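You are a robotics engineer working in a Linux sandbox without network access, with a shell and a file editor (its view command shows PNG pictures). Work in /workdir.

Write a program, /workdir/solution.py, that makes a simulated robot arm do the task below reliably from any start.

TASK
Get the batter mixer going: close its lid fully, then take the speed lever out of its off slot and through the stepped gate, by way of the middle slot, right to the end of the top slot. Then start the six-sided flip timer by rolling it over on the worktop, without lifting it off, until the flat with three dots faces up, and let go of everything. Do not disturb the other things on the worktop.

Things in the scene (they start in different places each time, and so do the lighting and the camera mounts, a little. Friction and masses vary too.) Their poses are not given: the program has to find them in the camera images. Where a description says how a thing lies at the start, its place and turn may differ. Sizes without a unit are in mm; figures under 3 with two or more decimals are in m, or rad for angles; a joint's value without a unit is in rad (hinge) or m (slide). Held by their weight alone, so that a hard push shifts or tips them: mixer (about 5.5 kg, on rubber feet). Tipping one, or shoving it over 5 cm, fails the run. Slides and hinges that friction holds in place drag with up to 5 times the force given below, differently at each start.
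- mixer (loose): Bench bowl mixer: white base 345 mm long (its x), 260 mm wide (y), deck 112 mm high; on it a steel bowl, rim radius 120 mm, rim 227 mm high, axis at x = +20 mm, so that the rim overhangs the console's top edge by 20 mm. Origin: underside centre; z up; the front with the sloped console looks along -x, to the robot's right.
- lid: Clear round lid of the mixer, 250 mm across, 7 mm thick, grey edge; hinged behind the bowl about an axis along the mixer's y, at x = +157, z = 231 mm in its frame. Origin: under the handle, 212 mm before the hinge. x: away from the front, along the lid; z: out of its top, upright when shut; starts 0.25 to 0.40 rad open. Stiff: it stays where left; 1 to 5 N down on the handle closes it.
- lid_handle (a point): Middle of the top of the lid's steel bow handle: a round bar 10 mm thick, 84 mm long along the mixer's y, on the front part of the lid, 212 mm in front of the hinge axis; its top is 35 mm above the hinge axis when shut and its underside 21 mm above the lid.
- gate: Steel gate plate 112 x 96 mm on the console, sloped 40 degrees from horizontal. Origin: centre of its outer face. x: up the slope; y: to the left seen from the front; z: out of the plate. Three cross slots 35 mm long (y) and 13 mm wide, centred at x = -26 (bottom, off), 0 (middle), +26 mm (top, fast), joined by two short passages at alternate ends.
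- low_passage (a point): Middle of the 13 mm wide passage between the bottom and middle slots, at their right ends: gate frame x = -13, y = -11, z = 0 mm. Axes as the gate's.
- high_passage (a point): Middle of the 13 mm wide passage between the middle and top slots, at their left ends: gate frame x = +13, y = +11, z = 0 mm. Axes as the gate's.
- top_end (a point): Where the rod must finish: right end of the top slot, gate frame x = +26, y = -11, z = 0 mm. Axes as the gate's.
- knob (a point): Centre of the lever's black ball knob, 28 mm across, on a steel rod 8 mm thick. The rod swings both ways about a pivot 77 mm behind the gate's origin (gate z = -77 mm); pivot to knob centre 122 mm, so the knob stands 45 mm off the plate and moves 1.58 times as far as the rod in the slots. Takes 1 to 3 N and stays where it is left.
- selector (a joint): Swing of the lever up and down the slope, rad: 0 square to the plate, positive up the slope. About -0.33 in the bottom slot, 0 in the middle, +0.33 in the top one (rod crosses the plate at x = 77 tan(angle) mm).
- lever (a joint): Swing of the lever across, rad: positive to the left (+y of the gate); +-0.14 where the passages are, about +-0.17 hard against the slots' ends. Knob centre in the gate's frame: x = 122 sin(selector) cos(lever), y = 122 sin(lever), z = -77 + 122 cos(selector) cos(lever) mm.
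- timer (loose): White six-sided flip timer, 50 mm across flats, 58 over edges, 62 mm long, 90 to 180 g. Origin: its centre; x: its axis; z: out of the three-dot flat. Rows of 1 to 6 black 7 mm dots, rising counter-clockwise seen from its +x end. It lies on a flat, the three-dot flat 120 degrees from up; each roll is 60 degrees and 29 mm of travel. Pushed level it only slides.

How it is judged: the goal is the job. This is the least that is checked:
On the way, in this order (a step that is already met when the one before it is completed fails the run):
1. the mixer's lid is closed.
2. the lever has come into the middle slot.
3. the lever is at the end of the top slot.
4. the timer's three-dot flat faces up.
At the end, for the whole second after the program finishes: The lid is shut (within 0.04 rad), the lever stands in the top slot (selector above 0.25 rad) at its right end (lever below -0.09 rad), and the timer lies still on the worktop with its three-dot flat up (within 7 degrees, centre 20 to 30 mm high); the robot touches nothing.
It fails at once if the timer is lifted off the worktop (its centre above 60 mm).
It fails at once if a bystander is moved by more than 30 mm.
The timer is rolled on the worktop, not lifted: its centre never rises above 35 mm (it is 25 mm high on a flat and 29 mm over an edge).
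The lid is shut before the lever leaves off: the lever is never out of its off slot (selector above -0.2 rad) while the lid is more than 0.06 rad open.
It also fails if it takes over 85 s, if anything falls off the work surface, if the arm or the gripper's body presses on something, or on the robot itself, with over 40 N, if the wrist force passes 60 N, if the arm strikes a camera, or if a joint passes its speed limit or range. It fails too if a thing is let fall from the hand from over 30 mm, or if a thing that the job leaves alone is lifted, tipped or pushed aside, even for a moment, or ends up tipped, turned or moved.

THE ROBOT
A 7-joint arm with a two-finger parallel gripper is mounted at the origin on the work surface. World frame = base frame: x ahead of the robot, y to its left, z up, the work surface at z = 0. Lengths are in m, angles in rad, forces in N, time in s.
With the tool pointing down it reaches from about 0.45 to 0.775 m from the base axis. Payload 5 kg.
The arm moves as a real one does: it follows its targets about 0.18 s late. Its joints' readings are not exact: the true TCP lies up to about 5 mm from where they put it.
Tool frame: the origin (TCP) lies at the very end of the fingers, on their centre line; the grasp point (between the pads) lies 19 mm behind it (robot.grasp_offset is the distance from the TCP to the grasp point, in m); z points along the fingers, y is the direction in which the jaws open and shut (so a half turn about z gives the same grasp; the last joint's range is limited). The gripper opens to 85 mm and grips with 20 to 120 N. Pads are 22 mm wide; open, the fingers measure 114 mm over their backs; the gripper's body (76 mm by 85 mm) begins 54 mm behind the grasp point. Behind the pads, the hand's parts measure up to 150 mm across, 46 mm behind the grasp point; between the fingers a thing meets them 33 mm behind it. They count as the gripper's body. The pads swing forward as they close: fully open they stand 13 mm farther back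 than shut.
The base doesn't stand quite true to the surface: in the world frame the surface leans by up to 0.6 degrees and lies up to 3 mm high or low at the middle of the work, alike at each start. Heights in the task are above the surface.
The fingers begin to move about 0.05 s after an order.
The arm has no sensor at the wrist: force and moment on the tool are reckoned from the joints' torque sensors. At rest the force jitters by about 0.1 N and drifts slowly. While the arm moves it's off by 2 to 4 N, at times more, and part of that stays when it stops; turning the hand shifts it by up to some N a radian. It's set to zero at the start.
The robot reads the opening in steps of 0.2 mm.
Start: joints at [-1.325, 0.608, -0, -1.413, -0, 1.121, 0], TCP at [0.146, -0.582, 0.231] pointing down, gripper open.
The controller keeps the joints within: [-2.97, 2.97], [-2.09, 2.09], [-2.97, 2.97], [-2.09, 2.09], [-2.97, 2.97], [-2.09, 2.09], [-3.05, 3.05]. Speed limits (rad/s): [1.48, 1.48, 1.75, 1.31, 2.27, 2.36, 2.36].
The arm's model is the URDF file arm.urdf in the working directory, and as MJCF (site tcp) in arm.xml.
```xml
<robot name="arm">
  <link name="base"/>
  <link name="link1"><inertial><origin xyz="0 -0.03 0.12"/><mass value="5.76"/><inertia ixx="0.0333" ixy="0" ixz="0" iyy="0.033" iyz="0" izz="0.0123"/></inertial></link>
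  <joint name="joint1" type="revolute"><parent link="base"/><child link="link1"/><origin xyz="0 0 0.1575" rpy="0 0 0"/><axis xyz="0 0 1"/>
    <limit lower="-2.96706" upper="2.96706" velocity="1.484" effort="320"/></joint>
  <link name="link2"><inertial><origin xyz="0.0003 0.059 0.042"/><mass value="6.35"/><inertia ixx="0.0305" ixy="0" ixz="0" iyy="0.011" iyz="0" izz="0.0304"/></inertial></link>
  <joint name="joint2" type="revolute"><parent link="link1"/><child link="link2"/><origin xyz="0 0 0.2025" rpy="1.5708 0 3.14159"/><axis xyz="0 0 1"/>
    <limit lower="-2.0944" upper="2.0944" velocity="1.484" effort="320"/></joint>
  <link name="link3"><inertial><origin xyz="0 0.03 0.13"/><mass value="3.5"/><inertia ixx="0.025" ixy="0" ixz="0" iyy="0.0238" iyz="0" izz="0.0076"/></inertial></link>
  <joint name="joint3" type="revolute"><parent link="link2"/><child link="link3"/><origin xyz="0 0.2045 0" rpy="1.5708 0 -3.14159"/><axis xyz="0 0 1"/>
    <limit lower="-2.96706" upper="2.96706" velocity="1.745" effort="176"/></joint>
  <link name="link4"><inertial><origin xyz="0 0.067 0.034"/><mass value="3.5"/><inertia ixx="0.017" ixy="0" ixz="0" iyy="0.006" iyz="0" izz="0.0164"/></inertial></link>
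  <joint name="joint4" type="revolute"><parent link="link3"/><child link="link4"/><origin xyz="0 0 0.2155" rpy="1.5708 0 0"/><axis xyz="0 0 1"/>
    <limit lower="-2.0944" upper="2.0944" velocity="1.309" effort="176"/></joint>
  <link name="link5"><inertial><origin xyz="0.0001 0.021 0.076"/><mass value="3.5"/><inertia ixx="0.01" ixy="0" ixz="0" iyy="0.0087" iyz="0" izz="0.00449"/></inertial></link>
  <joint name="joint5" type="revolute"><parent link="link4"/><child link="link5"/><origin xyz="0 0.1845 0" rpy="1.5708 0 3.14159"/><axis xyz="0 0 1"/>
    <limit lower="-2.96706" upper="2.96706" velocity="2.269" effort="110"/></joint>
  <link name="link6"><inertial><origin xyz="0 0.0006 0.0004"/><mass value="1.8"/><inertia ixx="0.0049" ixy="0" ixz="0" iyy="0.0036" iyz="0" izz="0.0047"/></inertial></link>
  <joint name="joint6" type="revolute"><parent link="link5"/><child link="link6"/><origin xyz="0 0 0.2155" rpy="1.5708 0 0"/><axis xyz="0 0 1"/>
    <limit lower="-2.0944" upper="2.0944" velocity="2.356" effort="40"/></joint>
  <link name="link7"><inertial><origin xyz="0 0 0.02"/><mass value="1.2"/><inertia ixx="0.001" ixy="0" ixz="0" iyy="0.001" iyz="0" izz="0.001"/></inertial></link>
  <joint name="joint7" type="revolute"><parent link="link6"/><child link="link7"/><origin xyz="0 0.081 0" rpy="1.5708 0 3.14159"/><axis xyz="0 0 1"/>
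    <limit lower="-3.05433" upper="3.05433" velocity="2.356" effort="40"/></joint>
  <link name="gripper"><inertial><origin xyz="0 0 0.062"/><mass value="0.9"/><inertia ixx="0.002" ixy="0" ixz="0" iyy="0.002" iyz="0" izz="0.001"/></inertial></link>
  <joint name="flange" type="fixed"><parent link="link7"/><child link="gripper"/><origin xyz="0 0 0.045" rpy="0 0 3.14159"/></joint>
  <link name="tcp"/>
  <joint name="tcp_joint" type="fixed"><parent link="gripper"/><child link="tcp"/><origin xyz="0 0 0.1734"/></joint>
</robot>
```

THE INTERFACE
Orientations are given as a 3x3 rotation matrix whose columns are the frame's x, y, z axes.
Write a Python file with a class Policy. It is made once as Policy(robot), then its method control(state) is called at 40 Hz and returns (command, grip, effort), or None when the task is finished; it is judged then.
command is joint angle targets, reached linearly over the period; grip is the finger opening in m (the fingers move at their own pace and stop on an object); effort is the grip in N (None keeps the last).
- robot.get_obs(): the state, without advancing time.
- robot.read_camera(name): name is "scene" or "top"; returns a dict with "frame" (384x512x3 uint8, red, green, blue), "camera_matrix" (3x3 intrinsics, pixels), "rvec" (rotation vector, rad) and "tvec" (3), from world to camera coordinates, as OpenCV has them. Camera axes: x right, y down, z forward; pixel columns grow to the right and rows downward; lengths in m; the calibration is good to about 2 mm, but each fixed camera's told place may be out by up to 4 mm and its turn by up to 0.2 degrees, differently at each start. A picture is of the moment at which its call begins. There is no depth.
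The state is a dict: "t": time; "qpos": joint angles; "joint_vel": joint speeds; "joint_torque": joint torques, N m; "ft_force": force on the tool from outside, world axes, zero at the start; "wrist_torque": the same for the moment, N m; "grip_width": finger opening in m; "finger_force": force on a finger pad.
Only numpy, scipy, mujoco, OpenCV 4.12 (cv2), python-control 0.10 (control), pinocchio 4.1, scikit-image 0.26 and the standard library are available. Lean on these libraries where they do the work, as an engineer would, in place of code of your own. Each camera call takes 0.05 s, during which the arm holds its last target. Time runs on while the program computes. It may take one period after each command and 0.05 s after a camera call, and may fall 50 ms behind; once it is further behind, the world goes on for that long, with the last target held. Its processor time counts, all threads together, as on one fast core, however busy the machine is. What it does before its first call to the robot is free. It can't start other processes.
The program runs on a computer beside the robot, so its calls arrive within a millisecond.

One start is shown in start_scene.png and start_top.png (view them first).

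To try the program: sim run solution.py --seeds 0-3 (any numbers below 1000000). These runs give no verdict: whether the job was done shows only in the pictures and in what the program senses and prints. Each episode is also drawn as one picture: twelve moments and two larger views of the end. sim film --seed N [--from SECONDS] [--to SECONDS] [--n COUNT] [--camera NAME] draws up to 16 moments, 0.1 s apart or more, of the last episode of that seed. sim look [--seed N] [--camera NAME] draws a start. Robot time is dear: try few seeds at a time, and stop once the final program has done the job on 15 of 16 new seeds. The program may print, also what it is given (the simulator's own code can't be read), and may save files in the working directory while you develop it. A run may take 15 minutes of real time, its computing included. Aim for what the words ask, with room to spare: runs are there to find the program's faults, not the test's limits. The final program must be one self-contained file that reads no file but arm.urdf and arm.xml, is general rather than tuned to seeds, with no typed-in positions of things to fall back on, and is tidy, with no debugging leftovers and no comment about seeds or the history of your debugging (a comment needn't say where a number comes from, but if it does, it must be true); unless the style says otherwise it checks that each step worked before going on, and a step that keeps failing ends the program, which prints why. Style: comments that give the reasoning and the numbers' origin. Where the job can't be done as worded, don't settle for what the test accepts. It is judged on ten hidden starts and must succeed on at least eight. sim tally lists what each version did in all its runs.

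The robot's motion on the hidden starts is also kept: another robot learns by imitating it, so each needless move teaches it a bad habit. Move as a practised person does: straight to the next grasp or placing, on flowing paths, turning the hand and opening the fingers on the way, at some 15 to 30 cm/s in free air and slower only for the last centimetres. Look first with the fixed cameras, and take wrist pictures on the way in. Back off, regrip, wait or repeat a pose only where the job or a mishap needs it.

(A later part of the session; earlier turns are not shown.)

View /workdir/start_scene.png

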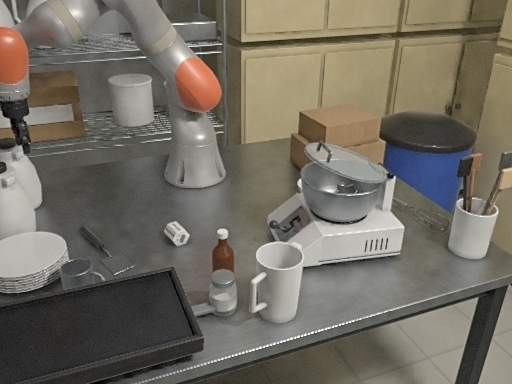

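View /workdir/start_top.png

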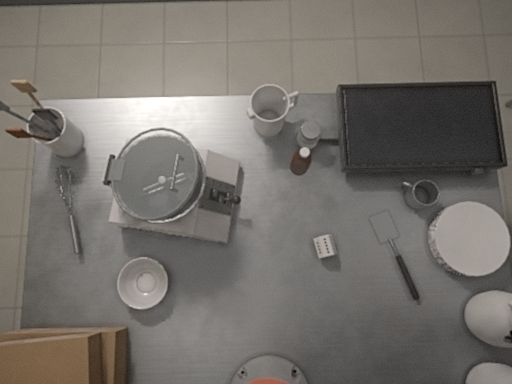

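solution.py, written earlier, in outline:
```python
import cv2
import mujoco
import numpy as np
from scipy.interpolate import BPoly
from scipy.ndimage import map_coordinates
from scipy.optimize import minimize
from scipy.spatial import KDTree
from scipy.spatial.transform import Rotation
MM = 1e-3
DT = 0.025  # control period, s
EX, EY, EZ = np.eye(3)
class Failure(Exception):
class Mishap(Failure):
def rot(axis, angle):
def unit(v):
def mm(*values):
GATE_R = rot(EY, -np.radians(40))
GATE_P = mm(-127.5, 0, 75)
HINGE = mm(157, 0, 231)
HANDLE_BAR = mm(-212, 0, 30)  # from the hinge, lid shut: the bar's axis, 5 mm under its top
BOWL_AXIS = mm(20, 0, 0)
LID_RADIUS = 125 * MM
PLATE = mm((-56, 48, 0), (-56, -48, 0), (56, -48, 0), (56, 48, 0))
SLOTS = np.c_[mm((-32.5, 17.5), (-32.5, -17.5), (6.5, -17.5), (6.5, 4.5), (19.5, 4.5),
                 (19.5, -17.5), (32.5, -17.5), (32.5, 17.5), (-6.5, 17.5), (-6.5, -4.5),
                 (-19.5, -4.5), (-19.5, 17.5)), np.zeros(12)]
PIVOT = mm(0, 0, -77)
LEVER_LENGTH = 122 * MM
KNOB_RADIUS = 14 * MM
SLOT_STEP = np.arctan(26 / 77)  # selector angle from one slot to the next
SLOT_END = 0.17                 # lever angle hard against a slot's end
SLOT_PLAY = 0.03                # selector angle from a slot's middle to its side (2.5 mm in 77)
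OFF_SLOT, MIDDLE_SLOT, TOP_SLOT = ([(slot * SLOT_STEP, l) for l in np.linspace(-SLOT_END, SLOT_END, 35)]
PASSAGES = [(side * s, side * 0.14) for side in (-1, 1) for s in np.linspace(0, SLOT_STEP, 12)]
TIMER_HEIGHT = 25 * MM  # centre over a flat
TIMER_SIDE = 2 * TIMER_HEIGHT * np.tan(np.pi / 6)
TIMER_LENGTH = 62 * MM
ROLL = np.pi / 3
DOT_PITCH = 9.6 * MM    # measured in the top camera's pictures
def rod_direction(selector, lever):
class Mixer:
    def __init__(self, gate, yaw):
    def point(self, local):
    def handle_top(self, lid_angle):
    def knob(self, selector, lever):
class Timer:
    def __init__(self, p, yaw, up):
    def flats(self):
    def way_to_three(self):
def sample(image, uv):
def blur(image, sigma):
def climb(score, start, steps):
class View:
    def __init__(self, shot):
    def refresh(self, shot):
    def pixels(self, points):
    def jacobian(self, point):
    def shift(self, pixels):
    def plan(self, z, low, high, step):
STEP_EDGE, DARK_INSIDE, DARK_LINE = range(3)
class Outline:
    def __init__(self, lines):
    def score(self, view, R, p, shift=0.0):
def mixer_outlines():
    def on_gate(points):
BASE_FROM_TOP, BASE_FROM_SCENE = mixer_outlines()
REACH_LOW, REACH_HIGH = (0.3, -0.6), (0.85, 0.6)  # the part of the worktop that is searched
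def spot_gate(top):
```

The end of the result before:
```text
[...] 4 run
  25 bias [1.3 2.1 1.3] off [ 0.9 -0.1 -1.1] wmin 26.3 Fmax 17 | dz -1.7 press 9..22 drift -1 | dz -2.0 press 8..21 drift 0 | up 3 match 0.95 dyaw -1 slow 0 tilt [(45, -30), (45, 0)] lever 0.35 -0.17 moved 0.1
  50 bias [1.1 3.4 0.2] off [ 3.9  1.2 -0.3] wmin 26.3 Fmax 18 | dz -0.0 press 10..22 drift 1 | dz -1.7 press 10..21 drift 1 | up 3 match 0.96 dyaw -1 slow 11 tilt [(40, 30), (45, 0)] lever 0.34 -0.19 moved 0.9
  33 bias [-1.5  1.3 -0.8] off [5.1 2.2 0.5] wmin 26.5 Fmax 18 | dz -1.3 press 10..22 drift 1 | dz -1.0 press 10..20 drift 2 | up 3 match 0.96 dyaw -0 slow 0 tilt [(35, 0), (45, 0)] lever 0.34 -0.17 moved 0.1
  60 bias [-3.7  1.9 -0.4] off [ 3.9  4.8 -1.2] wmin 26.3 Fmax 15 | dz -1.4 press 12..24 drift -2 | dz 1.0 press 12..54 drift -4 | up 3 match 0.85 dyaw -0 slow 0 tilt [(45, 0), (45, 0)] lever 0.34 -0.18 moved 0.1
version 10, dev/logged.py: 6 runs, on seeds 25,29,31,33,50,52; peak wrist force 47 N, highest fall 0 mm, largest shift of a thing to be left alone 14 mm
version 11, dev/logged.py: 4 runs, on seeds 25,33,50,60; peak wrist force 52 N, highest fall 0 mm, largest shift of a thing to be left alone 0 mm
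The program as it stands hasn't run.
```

```bash
cd /workdir && cat dev/logger.py; cat dev/plot.py; python dev/plot.py 25 60
```

View /workdir/pics/plot.png

View /workdir/pics/film_94_60.png

```text


import pickle, time
SNAP=0
_Base = Policy
class Policy(_Base):
    def __init__(s, robot):
        s.log=[]; s.info={}; s.last=[]
        g=globals()
        for n in ('find_mixer','find_lever','find_timer','find_hand','triangulate_timer'):
            def wrap(f,n=n):
                def w(*a,**k):
                    r=f(*a,**k); s.info.setdefault(n,[]).append(dict(r.__dict__, match=timer_match(a[0],r) if n=='find_timer' else 0) if hasattr(r,'__dict__') else r); return r
                return w
            g[n]=wrap(g[n])
        super().__init__(robot)
        class Spy:
            def read_camera(_,n):
                r=robot.read_camera(n); s.info.setdefault('first_'+n,r); return r
        s.robot=Spy()
    def roll(s,k):
        s.info.setdefault('strokes',[]).append((round(np.degrees(k.back)),round(k.steer*1e3)))
        return (yield from super().roll(k))
    def control(s, st):
        t0=time.process_time()
        c=super().control(st); cpu=time.process_time()-t0
        g=s.script;n=[]
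        while g is not None and hasattr(g,'gi_code'): n+=[g.gi_code.co_name]*(n[-1:]!=[g.gi_code.co_name]); g=g.gi_yieldfrom
        s.log.append(dict(st,ph=n,pc=s.p.copy(),Rc=s.R.copy(),pm=s.hand()[0],Rm=s.hand()[1],f=s.force(),gc=s.opening,off=np.array(getattr(s,'offset',np.zeros(3))),cpu=cpu,bias=s.bias.copy(),slow=s.q is not s.q_goal))
        if SNAP and n[-2:]!=s.last and (n[-1:]==['grasp'] or s.last[-1:]==['ease_to']):
            s.info.setdefault('snaps',[]).append((n,st['qpos'],st['grip_width'],s.robot.read_camera('scene'),s.robot.read_camera('top')))
        s.last=n[-2:]
        if c is None:
            n='%08d'%int(abs(s.top.eye[0])*1e8); print('ID',n)
            pickle.dump(dict(log=s.log,info=s.info,top=s.robot.read_camera('top'),scene=s.robot.read_camera('scene')),open('/workdir/data/r%s.pkl'%n,'wb'))
        return c
import sys,pickle,numpy as np,matplotlib; matplotlib.use('Agg'); import matplotlib.pyplot as plt
sys.path.insert(0,'/workdir'); from solution import *
seeds=sys.argv[1:]
fig,ax=plt.subplots(len(seeds),4,figsize=(20,4*len(seeds)),squeeze=False,gridspec_kw=dict(width_ratios=[1,2,1,2]))
for a,s in zip(ax,seeds):
    d=pickle.load(open(f'/workdir/data/run{s}.pkl','rb'));L=d['log'];m=d['info']['find_mixer'][0]
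    def sel(f): return [l for l in L if f(l['ph'])]
    def arr(X,k): return np.array([l[k] for l in X])
    X=[l for l in L if 3<l['t']<7.5]; a[0].plot(arr(X,'t'),arr(X,'f')@m['R']); a[0].plot(arr(X,'t'),2*arr(X,'finger_force'),'k:'); a[0].set_title(s+' lid')
    X=sel(lambda p:'shift_lever' in p and 'travel' not in p)
    if X:
        a[1].plot(arr(X,'t'),arr(X,'f')@m['gate_R']); a[1].set_prop_cycle(None); a[1].plot(arr(X,'t'),arr(X,'off')@m['gate_R']*1e3,'--');a[1].plot(arr(X,'t'),arr(X,'grip_width').clip(0,.03)*1e3-26,'k');a[1].grid()
        for k in('pc','pm'):
            K=(arr(X,k)-.017*arr(X,'Rc')[:,:,2]-m['gate'])@m['gate_R']*1e3; a[2].plot(-K[:,1],K[:,0])
        a[2].axis('equal');a[2].grid()
    X=sel(lambda p:'turn_timer' in p)[60:]
    if X:
        a[3].plot(arr(X,'t'),arr(X,'f')); a[3].plot(arr(X,'t'),(arr(X,'grip_width')*1e3-62).clip(-5,5),'k'); a[3].plot(arr(X,'t'),((arr(X,'pc')-TIMER_DEPTH*arr(X,'Rc')[:,:,2])[:,2]*1e3-25).clip(-10,12),'m');a[3].grid()
plt.tight_layout();plt.savefig('/workdir/pics/plot.png',dpi=90)
```

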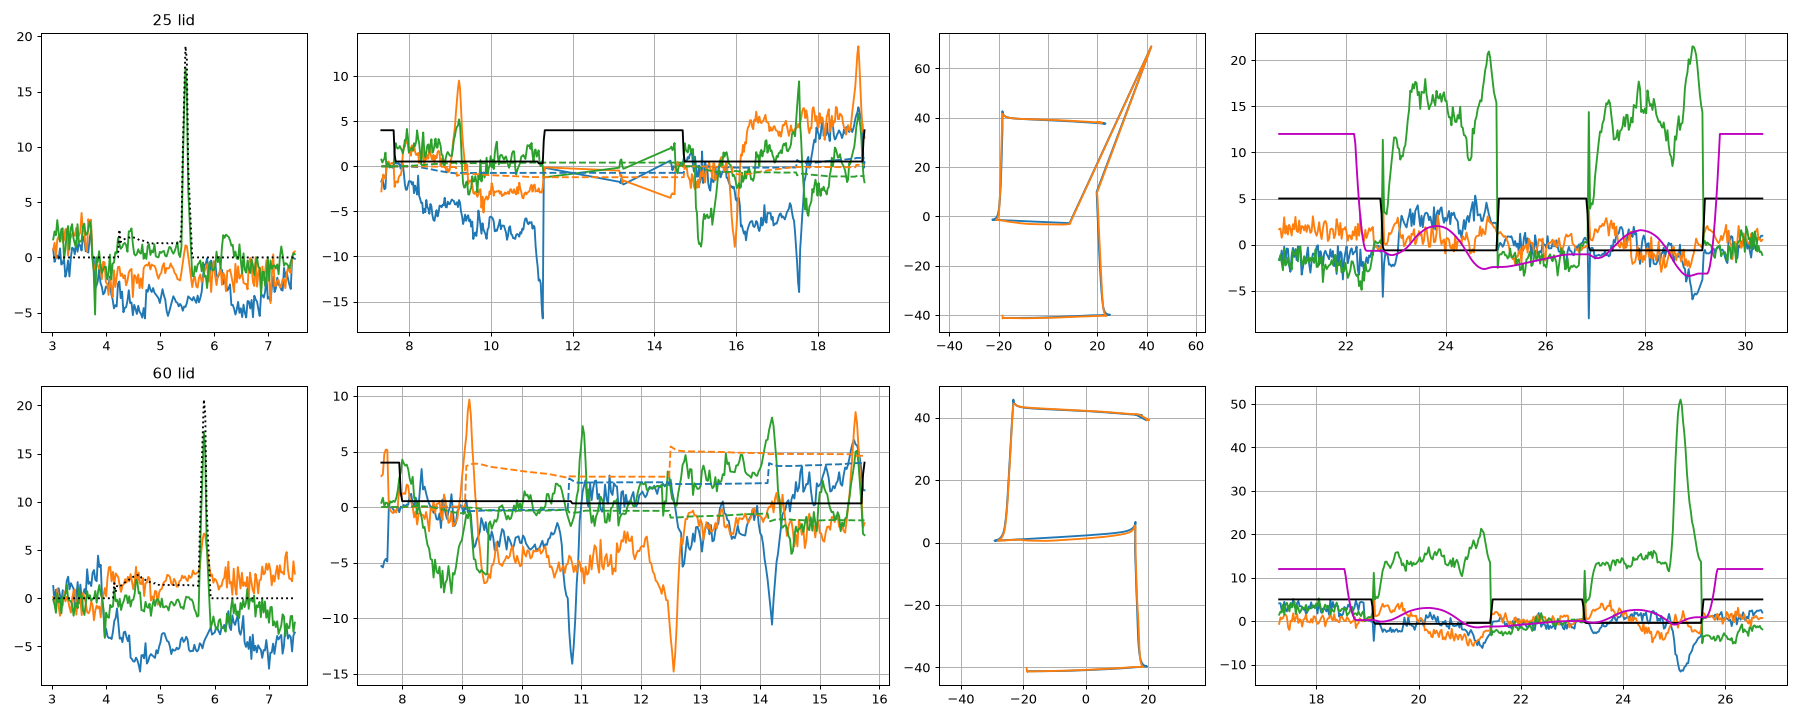

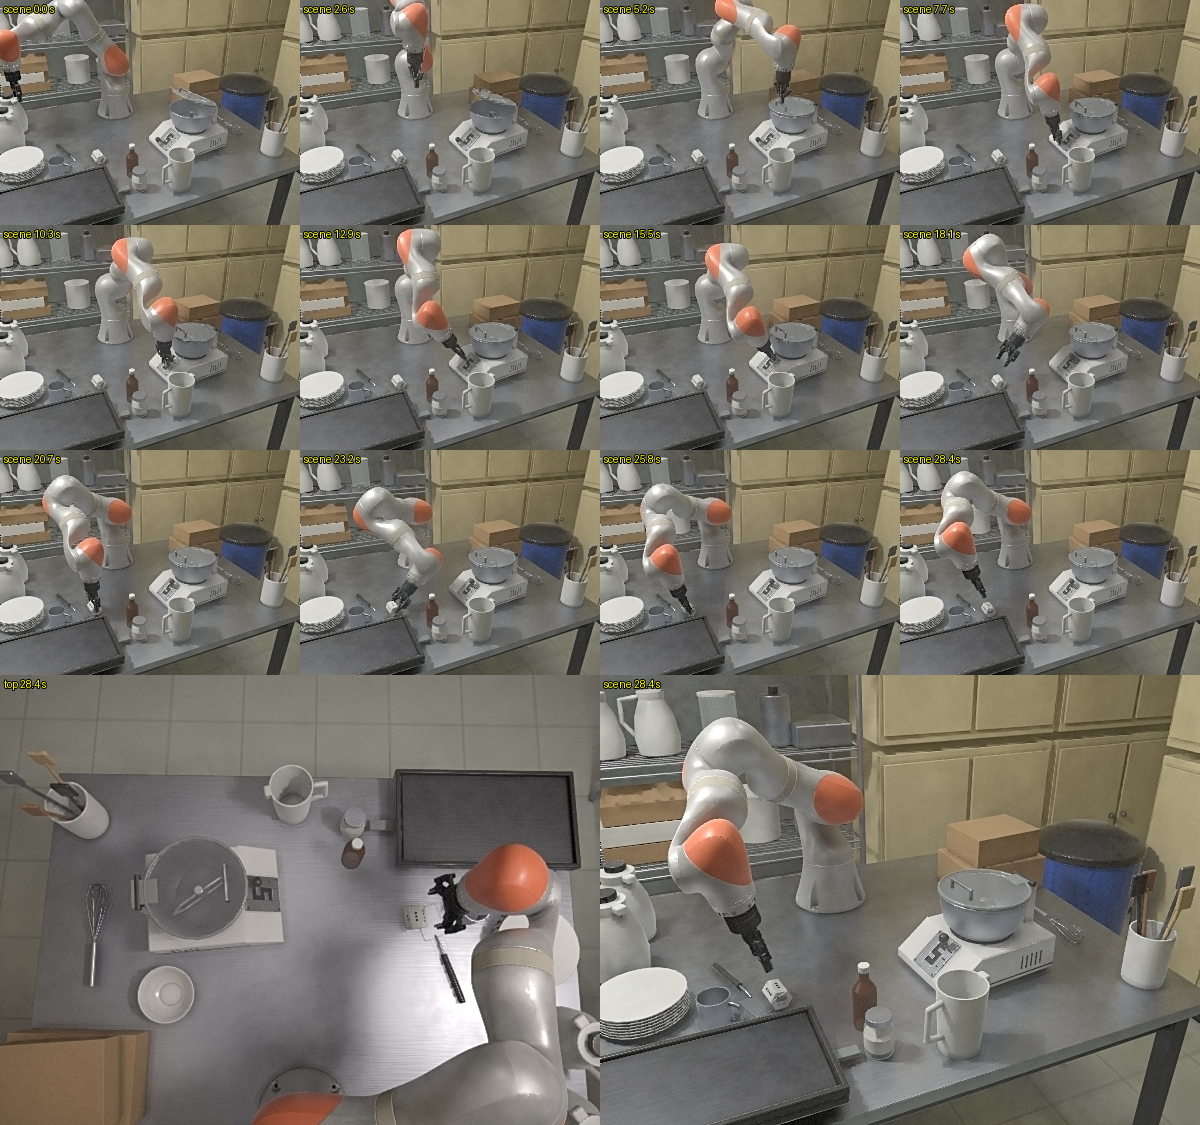

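```bash
cd /workdir && cat > dev/zoom60.py <<'E'
import sys,pickle,numpy as np,cv2
sys.path.insert(0,'/workdir'); from solution import *
d=pickle.load(open('data/run60.pkl','rb')); I=d['info']
t=I['triangulate_timer'][0]
out=[]
for sh in (I['first_top'],d['top'],I['first_scene'],d['scene']):
    v=View(sh); u=v.pixels(t['p']+np.array([0,-.04,0])).astype(int)
    c=sh['frame'][u[1]-40:u[1]+40,u[0]-50:u[0]+50]
    out.append(cv2.resize(c,None,fx=7,fy=7,interpolation=cv2.INTER_CUBIC))
cv2.imwrite('pics/z1.png',np.vstack([np.hstack(out[:2]),np.hstack(out[2:])])[...,::-1])
print(t['p'],t['yaw'],I['find_timer'][-1]['p'])
X=[l for l in d['log'] if 'roll' in l['ph'] and l['t']>24.6]
for l in X:
    print(round(l['t'],3),l['f'].round(1),((l['pc']-TIMER_DEPTH*l['Rc'][:,2])*1e3).round(1),((l['pm']-TIMER_DEPTH*l['Rm'][:,2])*1e3).round(1),round(np.degrees(np.arccos(-l['Rc'][2,2])),1),round(np.degrees(np.arccos(-l['Rm'][2,2])),1))
E
python dev/zoom60.py
```

View /workdir/pics/z1.png

```text
[ 0.526752   -0.24447224  0.02524399] 0.16527819367120156 [ 0.5309434  -0.29644287  0.0259455 ]
24.625 [ 1.6 -3.8 15.8] [ 534.7 -292.3   26.8] [ 534.9 -290.7   28. ] 3.7 8.3
24.65 [ 1.9 -3.  15.4] [ 534.8 -292.8   26.7] [ 534.9 -291.2   27.9] 2.7 7.3
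24.675 [ 0.  -2.3 13.5] [ 534.9 -293.3   26.5] [ 535.  -291.7   27.8] 1.7 6.3
24.7 [ 0.6 -2.5 13.7] [ 535.  -293.8   26.4] [ 535.1 -292.2   27.7] 0.7 5.3
24.725 [ 0.  -4.1 13.5] [ 535.1 -294.3   26.2] [ 535.2 -292.7   27.5] 0.3 4.3
24.75 [ 1.2 -2.7 13.2] [ 535.1 -294.7   26. ] [ 535.3 -293.1   27.4] 1.3 3.3
24.775 [ 0.4 -4.3 13.4] [ 535.2 -295.2   25.8] [ 535.3 -293.6   27.2] 2.3 2.3
24.8 [-1.8 -4.3 13.2] [ 535.3 -295.7   25.7] [ 535.4 -294.1   27.1] 3.3 1.2
24.825 [-1.5 -3.9 13.5] [ 535.4 -296.2   25.5] [ 535.5 -294.6   26.9] 4.3 0.2
24.85 [-0.4 -2.8 13.2] [ 535.5 -296.6   25.2] [ 535.5 -295.1   26.8] 5.3 0.8
24.875 [ 0.5 -2.8 11.9] [ 535.5 -297.1   25. ] [ 535.6 -295.5   26.6] 6.3 1.8
24.9 [ 1.7 -1.8 11.5] [ 535.6 -297.5   24.8] [ 535.7 -296.    26.3] 7.2 2.8
24.925 [ 0.3 -1.  13.4] [ 535.7 -297.9   24.6] [ 535.7 -296.4   26.1] 8.1 3.8
24.95 [-1.6 -0.8 16.5] [ 535.7 -298.3   24.4] [ 535.8 -296.9   26. ] 9.0 4.8
24.975 [-2.4 -0.5 21. ] [ 535.8 -298.7   24.3] [ 535.9 -297.3   25.8] 9.7 5.8
25.0 [-4.4 -0.  28.5] [ 535.8 -299.    24.2] [ 535.9 -297.7   25.7] 10.5 6.7
25.025 [-7.6  1.5 36.5] [ 535.9 -299.3   24.2] [ 536.  -298.2   25.6] 11.1 7.6
25.05 [-7.9  0.3 42.7] [ 535.9 -299.6   24.3] [ 536.1 -298.5   25.6] 11.7 8.5
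25.075 [-9.8 -1.5 47.8] [ 536.  -299.8   24.4] [ 536.1 -298.9   25.6] 12.3 9.3
25.1 [-11.2  -0.2  50. ] [ 536.  -300.1   24.5] [ 536.2 -299.3   25.7] 12.8 10.1
25.125 [-11.6   0.1  51. ] [ 536.1 -300.3   24.7] [ 536.2 -299.6   25.7] 13.3 10.8
25.15 [-11.3   0.7  49.7] [ 536.1 -300.4   24.9] [ 536.2 -299.9   25.8] 13.7 11.4
25.175 [-11.4   2.3  45.9] [ 536.1 -300.6   25.1] [ 536.3 -300.1   25.9] 14.0 12.0
25.2 [-10.6   1.   43.2] [ 536.1 -300.7   25.2] [ 536.3 -300.4   25.9] 14.3 12.6
25.225 [-10.4   0.   39.2] [ 536.1 -300.8   25.4] [ 536.3 -300.6   26. ] 14.6 13.1
25.25 [-9.7 -0.3 34.2] [ 536.2 -300.9   25.5] [ 536.3 -300.8   26.1] 14.8 13.5
25.275 [-9.7 -1.1 30.5] [ 536.2 -301.    25.6] [ 536.3 -300.9   26.2] 14.9 13.9
25.3 [-7.8 -1.3 27.3] [ 536.2 -301.    25.6] [ 536.3 -301.1   26.3] 15.0 14.2
25.325 [-7.3 -1.2 25.4] [ 536.2 -301.    25.7] [ 536.3 -301.2   26.3] 15.0 14.5
25.35 [-6.8 -2.4 22.9] [ 536.2 -301.    25.8] [ 536.3 -301.3   26.3] 15.0 14.7
25.375 [-5.7 -2.4 21.7] [ 536.2 -301.    25.8] [ 536.3 -301.3   26.4] 15.0 14.8
25.4 [-5.2 -2.1 19.9] [ 536.2 -301.    25.9] [ 536.3 -301.4   26.4] 15.0 14.9
25.425 [-4.9 -2.3 18. ] [ 536.2 -301.    25.9] [ 536.3 -301.4   26.4] 15.0 15.0
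25.45 [-4.3 -2.5 16.2] [ 536.2 -301.    25.9] [ 536.3 -301.4   26.5] 15.0 15.0
```

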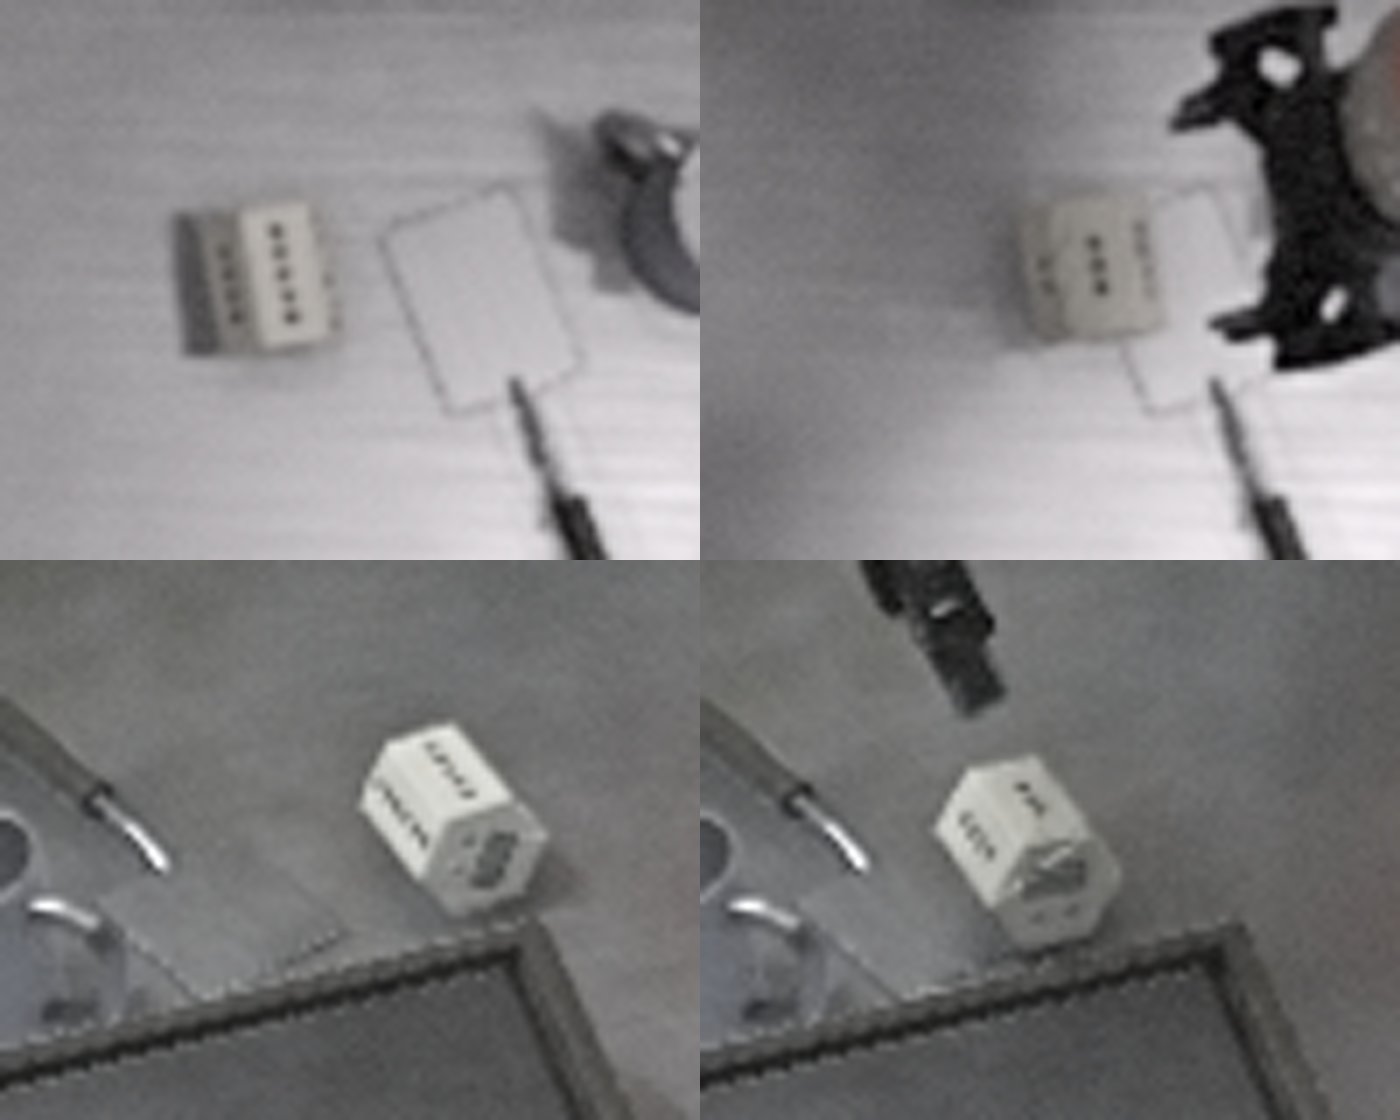

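```bash
cd /workdir && cat dev/lay.py; ls dev data | head -120 | tr '\n' ' '
```

```text
import sys,os; sys.path.insert(0,'/workdir'); os.chdir('/workdir')
from common import *
from solution import *
L=[];ims=[]
for i,d in enumerate(load()):
    top,sc=View(d['top'][0]),View(d['scene'][0]); m=find_mixer(top,sc); lv=find_lever(m,(top,sc),OFF_SLOT)
    t=triangulate_timer(find_timer(top,m.p[2],(1,5)),top,sc); c=find_clutter(top,t)
    st=.002;A=np.array([[st,0,.5],[0,st,-.3],[0,0,.055],[0,0,1]])
    im=cv2.warpPerspective(d['top'][0]['frame'],top.P@A,(170,200),flags=cv2.INTER_LINEAR|cv2.WARP_INVERSE_MAP).astype(float)
    y,x=np.nonzero((lambda r:r>1+(r.max()-1)*.5)(cv2.blur(im[...,0]/(im[...,1]+3),(7,7)))); bot=np.array([.5+np.median(x)*st,-.3+np.median(y)*st])
    s1=rank_strokes(t,t.R[:,0],m,c)[0];s2=rank_strokes(s1.outcome(0),t.R[:,0],m,c)[0]
    if i in(4,9,14,15,22,23,25,28,29,33,34,36,38,41,42,44,45,49,50,53,55,59,60,61):
        st=.0015;A=np.array([[0,-st,t.p[0]+.2],[-st,0,t.p[1]+.2],[0,0,.05],[0,0,1]])
        im=cv2.warpPerspective(d['top'][0]['frame'],top.P@A,(310,260),flags=cv2.INTER_CUBIC|cv2.WARP_INVERSE_MAP)
        px=lambda p:(int((t.p[1]+.2-p[1])/st),int((t.p[0]+.2-p[0])/st))
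        for p in c.data: cv2.circle(im,px(p),0,(255,0,0))
        T=[]
        for x in(s1,s2):
            T.append((round(np.degrees(x.back)),round(x.steer*1e3)))
            for u in(0,.5,1):
                p,R=x.pose(u*ROLL)
                for q in p+HAND_CORNERS@R.T:
                    if q[2]<.14: cv2.circle(im,px(q),1,(0,255,0) if q[2]<.08 else (0,120,255),-1)
        cv2.circle(im,px(bot),17,(255,255,0));cv2.putText(im,f'{i} {T}',(5,250),0,.5,(255,255,0));ims.append(im)
    L.append((m,t,lv,c,bot)); print(i,[(round(np.degrees(x.back)),round(x.steer*1e3)) for x in(s1,s2)],end='; ')
pickle.dump(L,open('dev/lay.pkl','wb'))
save('z1',ims,6)
data: e1_561.pkl e1_631.pkl run0.pkl run1.pkl run12.pkl run15.pkl run18.pkl run2.pkl run22.pkl run25.pkl run29.pkl run3.pkl run31.pkl run33.pkl run4.pkl run50.pkl run52.pkl run60.pkl s00.pkl s01.pkl s02.pkl s03.pkl s04.pkl s05.pkl s06.pkl s07.pkl s08.pkl s09.pkl s10.pkl s11.pkl s12.pkl s13.pkl s14.pkl s15.pkl s16.pkl s17.pkl s18.pkl s19.pkl s20.pkl s21.pkl s22.pkl s23.pkl s24.pkl s25.pkl s26.pkl s27.pkl s28.pkl s29.pkl s30.pkl s31.pkl s32.pkl s33.pkl s34.pkl s35.pkl s36.pkl s37.pkl s38.pkl s39.pkl s40.pkl s41.pkl s42.pkl s43.pkl s44.pkl s45.pkl s46.pkl s47.pkl s48.pkl s49.pkl s50.pkl s51.pkl s52.pkl s53.pkl s54.pkl s55.pkl s56.pkl s57.pkl s58.pkl s59.pkl s60.pkl s61.pkl s62.pkl s63.pkl  dev: coarse.pkl common.py diff.py diffs.py e1.py e2.py exp1.py exp2.py grab.log grab.py he.py lay.pkl lay.py logged.py logger.py mock.py part_arm.py part_vision.py plot.py res.pkl run.log run.sh summ.py tab.py tcoarse.pkl tm.py tv.py tv2.py vis.py zoom60.py
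```

```bash
cd /workdir/dev && cat common.py && cat > land.py <<'E'
import sys,os; sys.path.insert(0,'/workdir'); os.chdir('/workdir')
from common import *
from solution import *
L=pickle.load(open('dev/lay.pkl','rb'));ims=[]
for i,d in enumerate(load()):
    top,sc=View(d['top'][0]),View(d['scene'][0]); m=find_mixer(top,sc); t=L[i][1]
    ah=-t.way_to_three()*t.R[:,1]; ax=np.cross(ah,EZ); st=.001
    A=np.eye(4)[:,:3].copy(); A[:3,0]=ah*st; A[:3,1]=ax*st; A[:3,2]=t.p-.025*EZ-.06*ah-.085*ax; A[3]=[0,0,1]
    im=cv2.warpPerspective(top.log,top.P@A,(200,170),flags=cv2.INTER_CUBIC|cv2.WARP_INVERSE_MAP)
    im=np.clip(128+(im-np.median(im))*350,0,255).astype(np.uint8); im=cv2.cvtColor(im,cv2.COLOR_GRAY2RGB)
    cv2.rectangle(im,(60+43,85-31),(60+72,85+31),(0,255,0)); cv2.putText(im,str(i),(3,14),0,.5,(255,0,0)); ims.append(im)
save('z1',ims,8)
E
python land.py
```

View /workdir/pics/z1.png

```text
import pickle,glob,cv2,numpy as np
def load():
    return [pickle.load(open(f,'rb')) for f in sorted(glob.glob('/workdir/data/s*.pkl'))]
def avg(d,c): return np.mean([x['frame'] for x in d[c]],0)
def proj(cam,P): return cv2.projectPoints(np.asarray(P,float).reshape(-1,3),cam['rvec'],cam['tvec'],cam['camera_matrix'],None)[0][:,0]
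def crop(im,uv,w,h,z):
    M=np.array([[z,0,w*z/2-uv[0]*z],[0,z,h*z/2-uv[1]*z]],float)
    return cv2.warpAffine(im.astype(np.uint8),M,(w*z,h*z),flags=cv2.INTER_CUBIC),M
def save(n,ims,cols):
    ims=list(ims)
    while len(ims)%cols: ims.append(np.zeros_like(ims[0]))
    cv2.imwrite('/workdir/pics/'+n+'.png',np.vstack([np.hstack(ims[i:i+cols]) for i in range(0,len(ims),cols)])[...,::-1])
```

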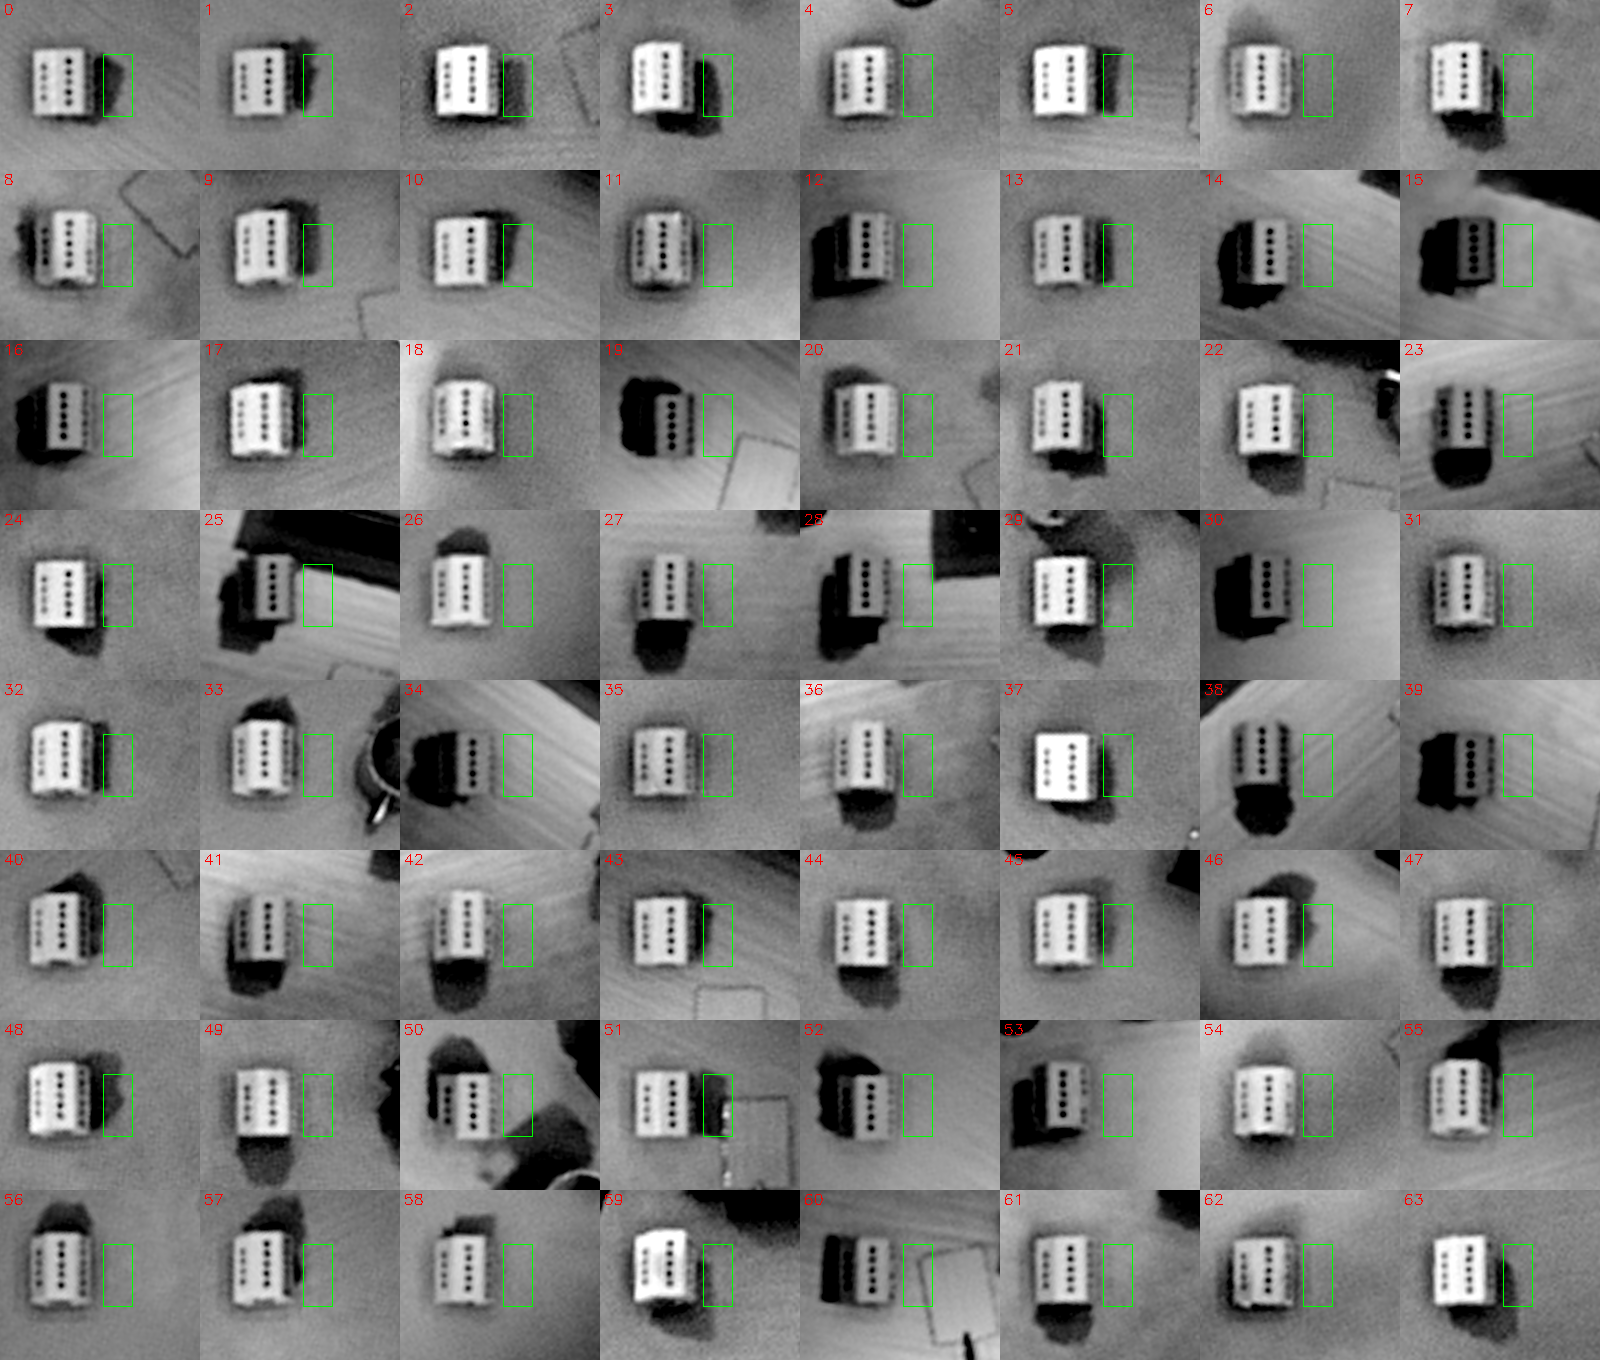

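```bash
cd /workdir/dev && cat > land2.py <<'E'
import sys,os; sys.path.insert(0,'/workdir'); os.chdir('/workdir')
from common import *
from solution import *
from skimage.morphology import remove_small_objects
L=pickle.load(open('dev/lay.pkl','rb'));ims=[]
TH=float(sys.argv[1]);N=int(sys.argv[2])
for i,d in enumerate(load()):
    top,sc=View(d['top'][0]),View(d['scene'][0]); m=find_mixer(top,sc); t=L[i][1]
    step=1.5*MM; low=t.p[:2]-.15; z=t.p[2]-TIMER_HEIGHT
    plan=blur(top.plan(z,low,low+.3,step),0.7)
    med=cv2.medianBlur(np.clip((plan-3)*90,0,255).astype(np.uint8),9)/90+3
    r=np.abs(plan-med)
    r=blur(r,1.0)
    mask=remove_small_objects(r>TH,N,connectivity=2)
    rows,cols=np.nonzero(mask); P=low+np.c_[cols,rows]*step
    P=P[np.linalg.norm(P-t.p[:2],axis=1)>.055]
    ah=-t.way_to_three()*t.R[:,1]; ax=np.cross(ah,EZ); st=.001
    A=np.eye(4)[:,:3].copy(); A[:3,0]=ah*st; A[:3,1]=ax*st; A[:3,2]=t.p-.025*EZ-.06*ah-.085*ax; A[3]=[0,0,1]
    im=cv2.warpPerspective(top.log,top.P@A,(200,170),flags=cv2.INTER_CUBIC|cv2.WARP_INVERSE_MAP)
    im=np.clip(128+(im-np.median(im))*350,0,255).astype(np.uint8); im=cv2.cvtColor(im,cv2.COLOR_GRAY2RGB)
    for p in P-t.p[:2]: cv2.circle(im,(int(60+p@ah[:2]*1e3),int(85+p@ax[:2]*1e3)),0,(255,0,0))
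    cv2.rectangle(im,(60+43,85-31),(60+72,85+31),(0,255,0)); cv2.putText(im,str(i),(3,14),0,.5,(255,255,0)); ims.append(im)
save('z1',ims,8)
E
python land2.py 0.04 15
```

View /workdir/pics/z1.png

```text
/workdir/dev/land2.py:14: FutureWarning: Parameter `min_size` is deprecated since version 0.26.0 and will be removed in 2.0.0 (or later). To avoid this warning, please use the parameter `max_size` instead. For more details, see the documentation of `remove_small_objects`. Note that the new threshold removes objects smaller than **or equal to** its value, while the previous parameter only removed smaller ones.
  mask=remove_small_objects(r>TH,N,connectivity=2)
```

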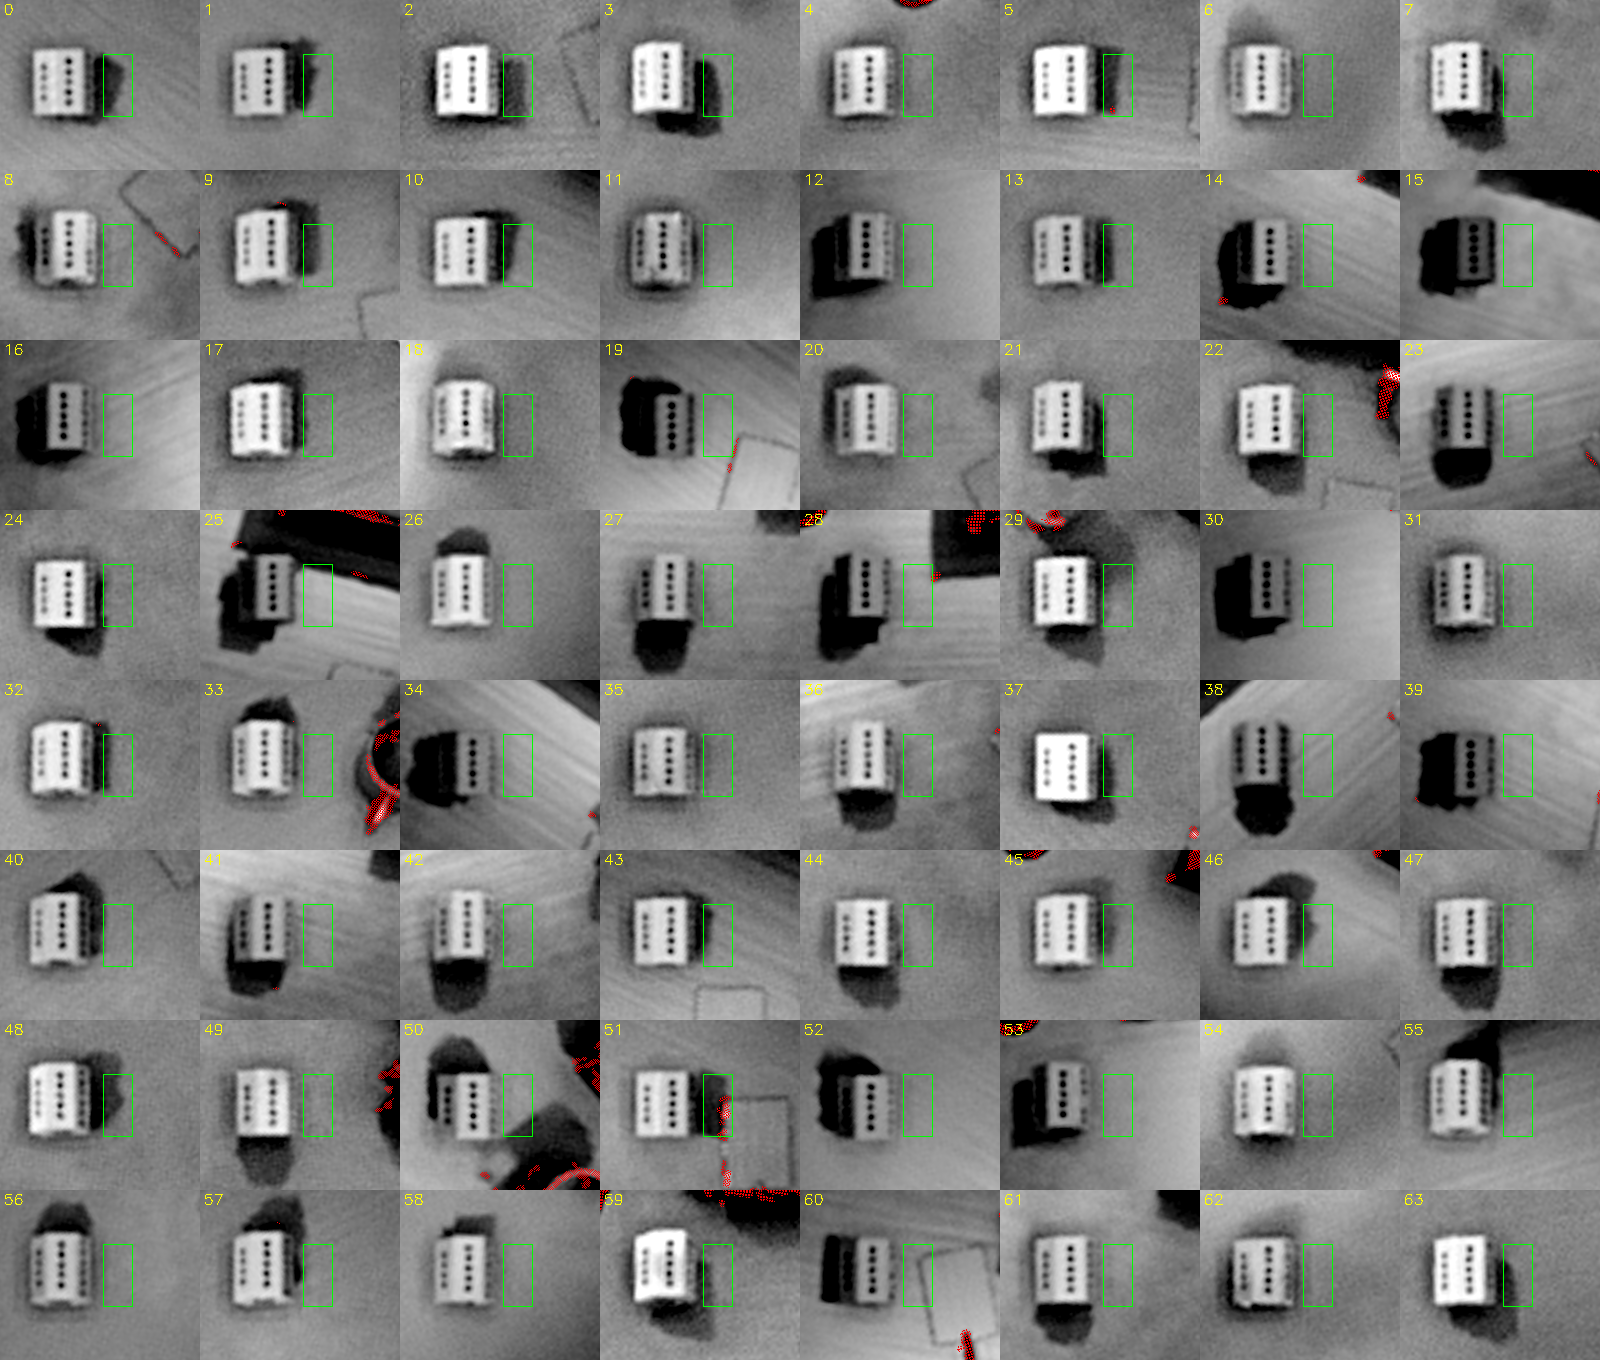

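```bash
cd /workdir/dev && python - <<'E'
s=open('land2.py').read()
a=s.index("    step=1.5*MM"); b=s.index("    rows,cols")
s=s[:a]+'''    import time;t0=time.process_time()
    step=2*MM; low=t.p[:2]-.15; z=t.p[2]-TIMER_HEIGHT
    plan=top.plan(z,low,low+.3,step)
    y,x=np.mgrid[-8:9,-8:9]*step
    r=0
    for a in np.radians(np.arange(0,180,10)):
        u,v=x*np.cos(a)+y*np.sin(a),y*np.cos(a)-x*np.sin(a)
        K=[np.exp(-(u/(12*MM))**4-((v-o)/(1.5*MM))**2) for o in mm(-5,0,5)]
        l,c,rr=[cv2.filter2D(plan,-1,k/k.sum()) for k in K]
        r=np.maximum(r,np.maximum(np.minimum(l,rr)-c,c-np.maximum(l,rr)))
    mask=r>TH
    if i==3:print(time.process_time()-t0)
'''+s[b:]
open('land2.py','w').write(s)
E
OMP_NUM_THREADS=1 python land2.py 0.045 15
```

View /workdir/pics/z1.png

```text
0.07464935300000008
```

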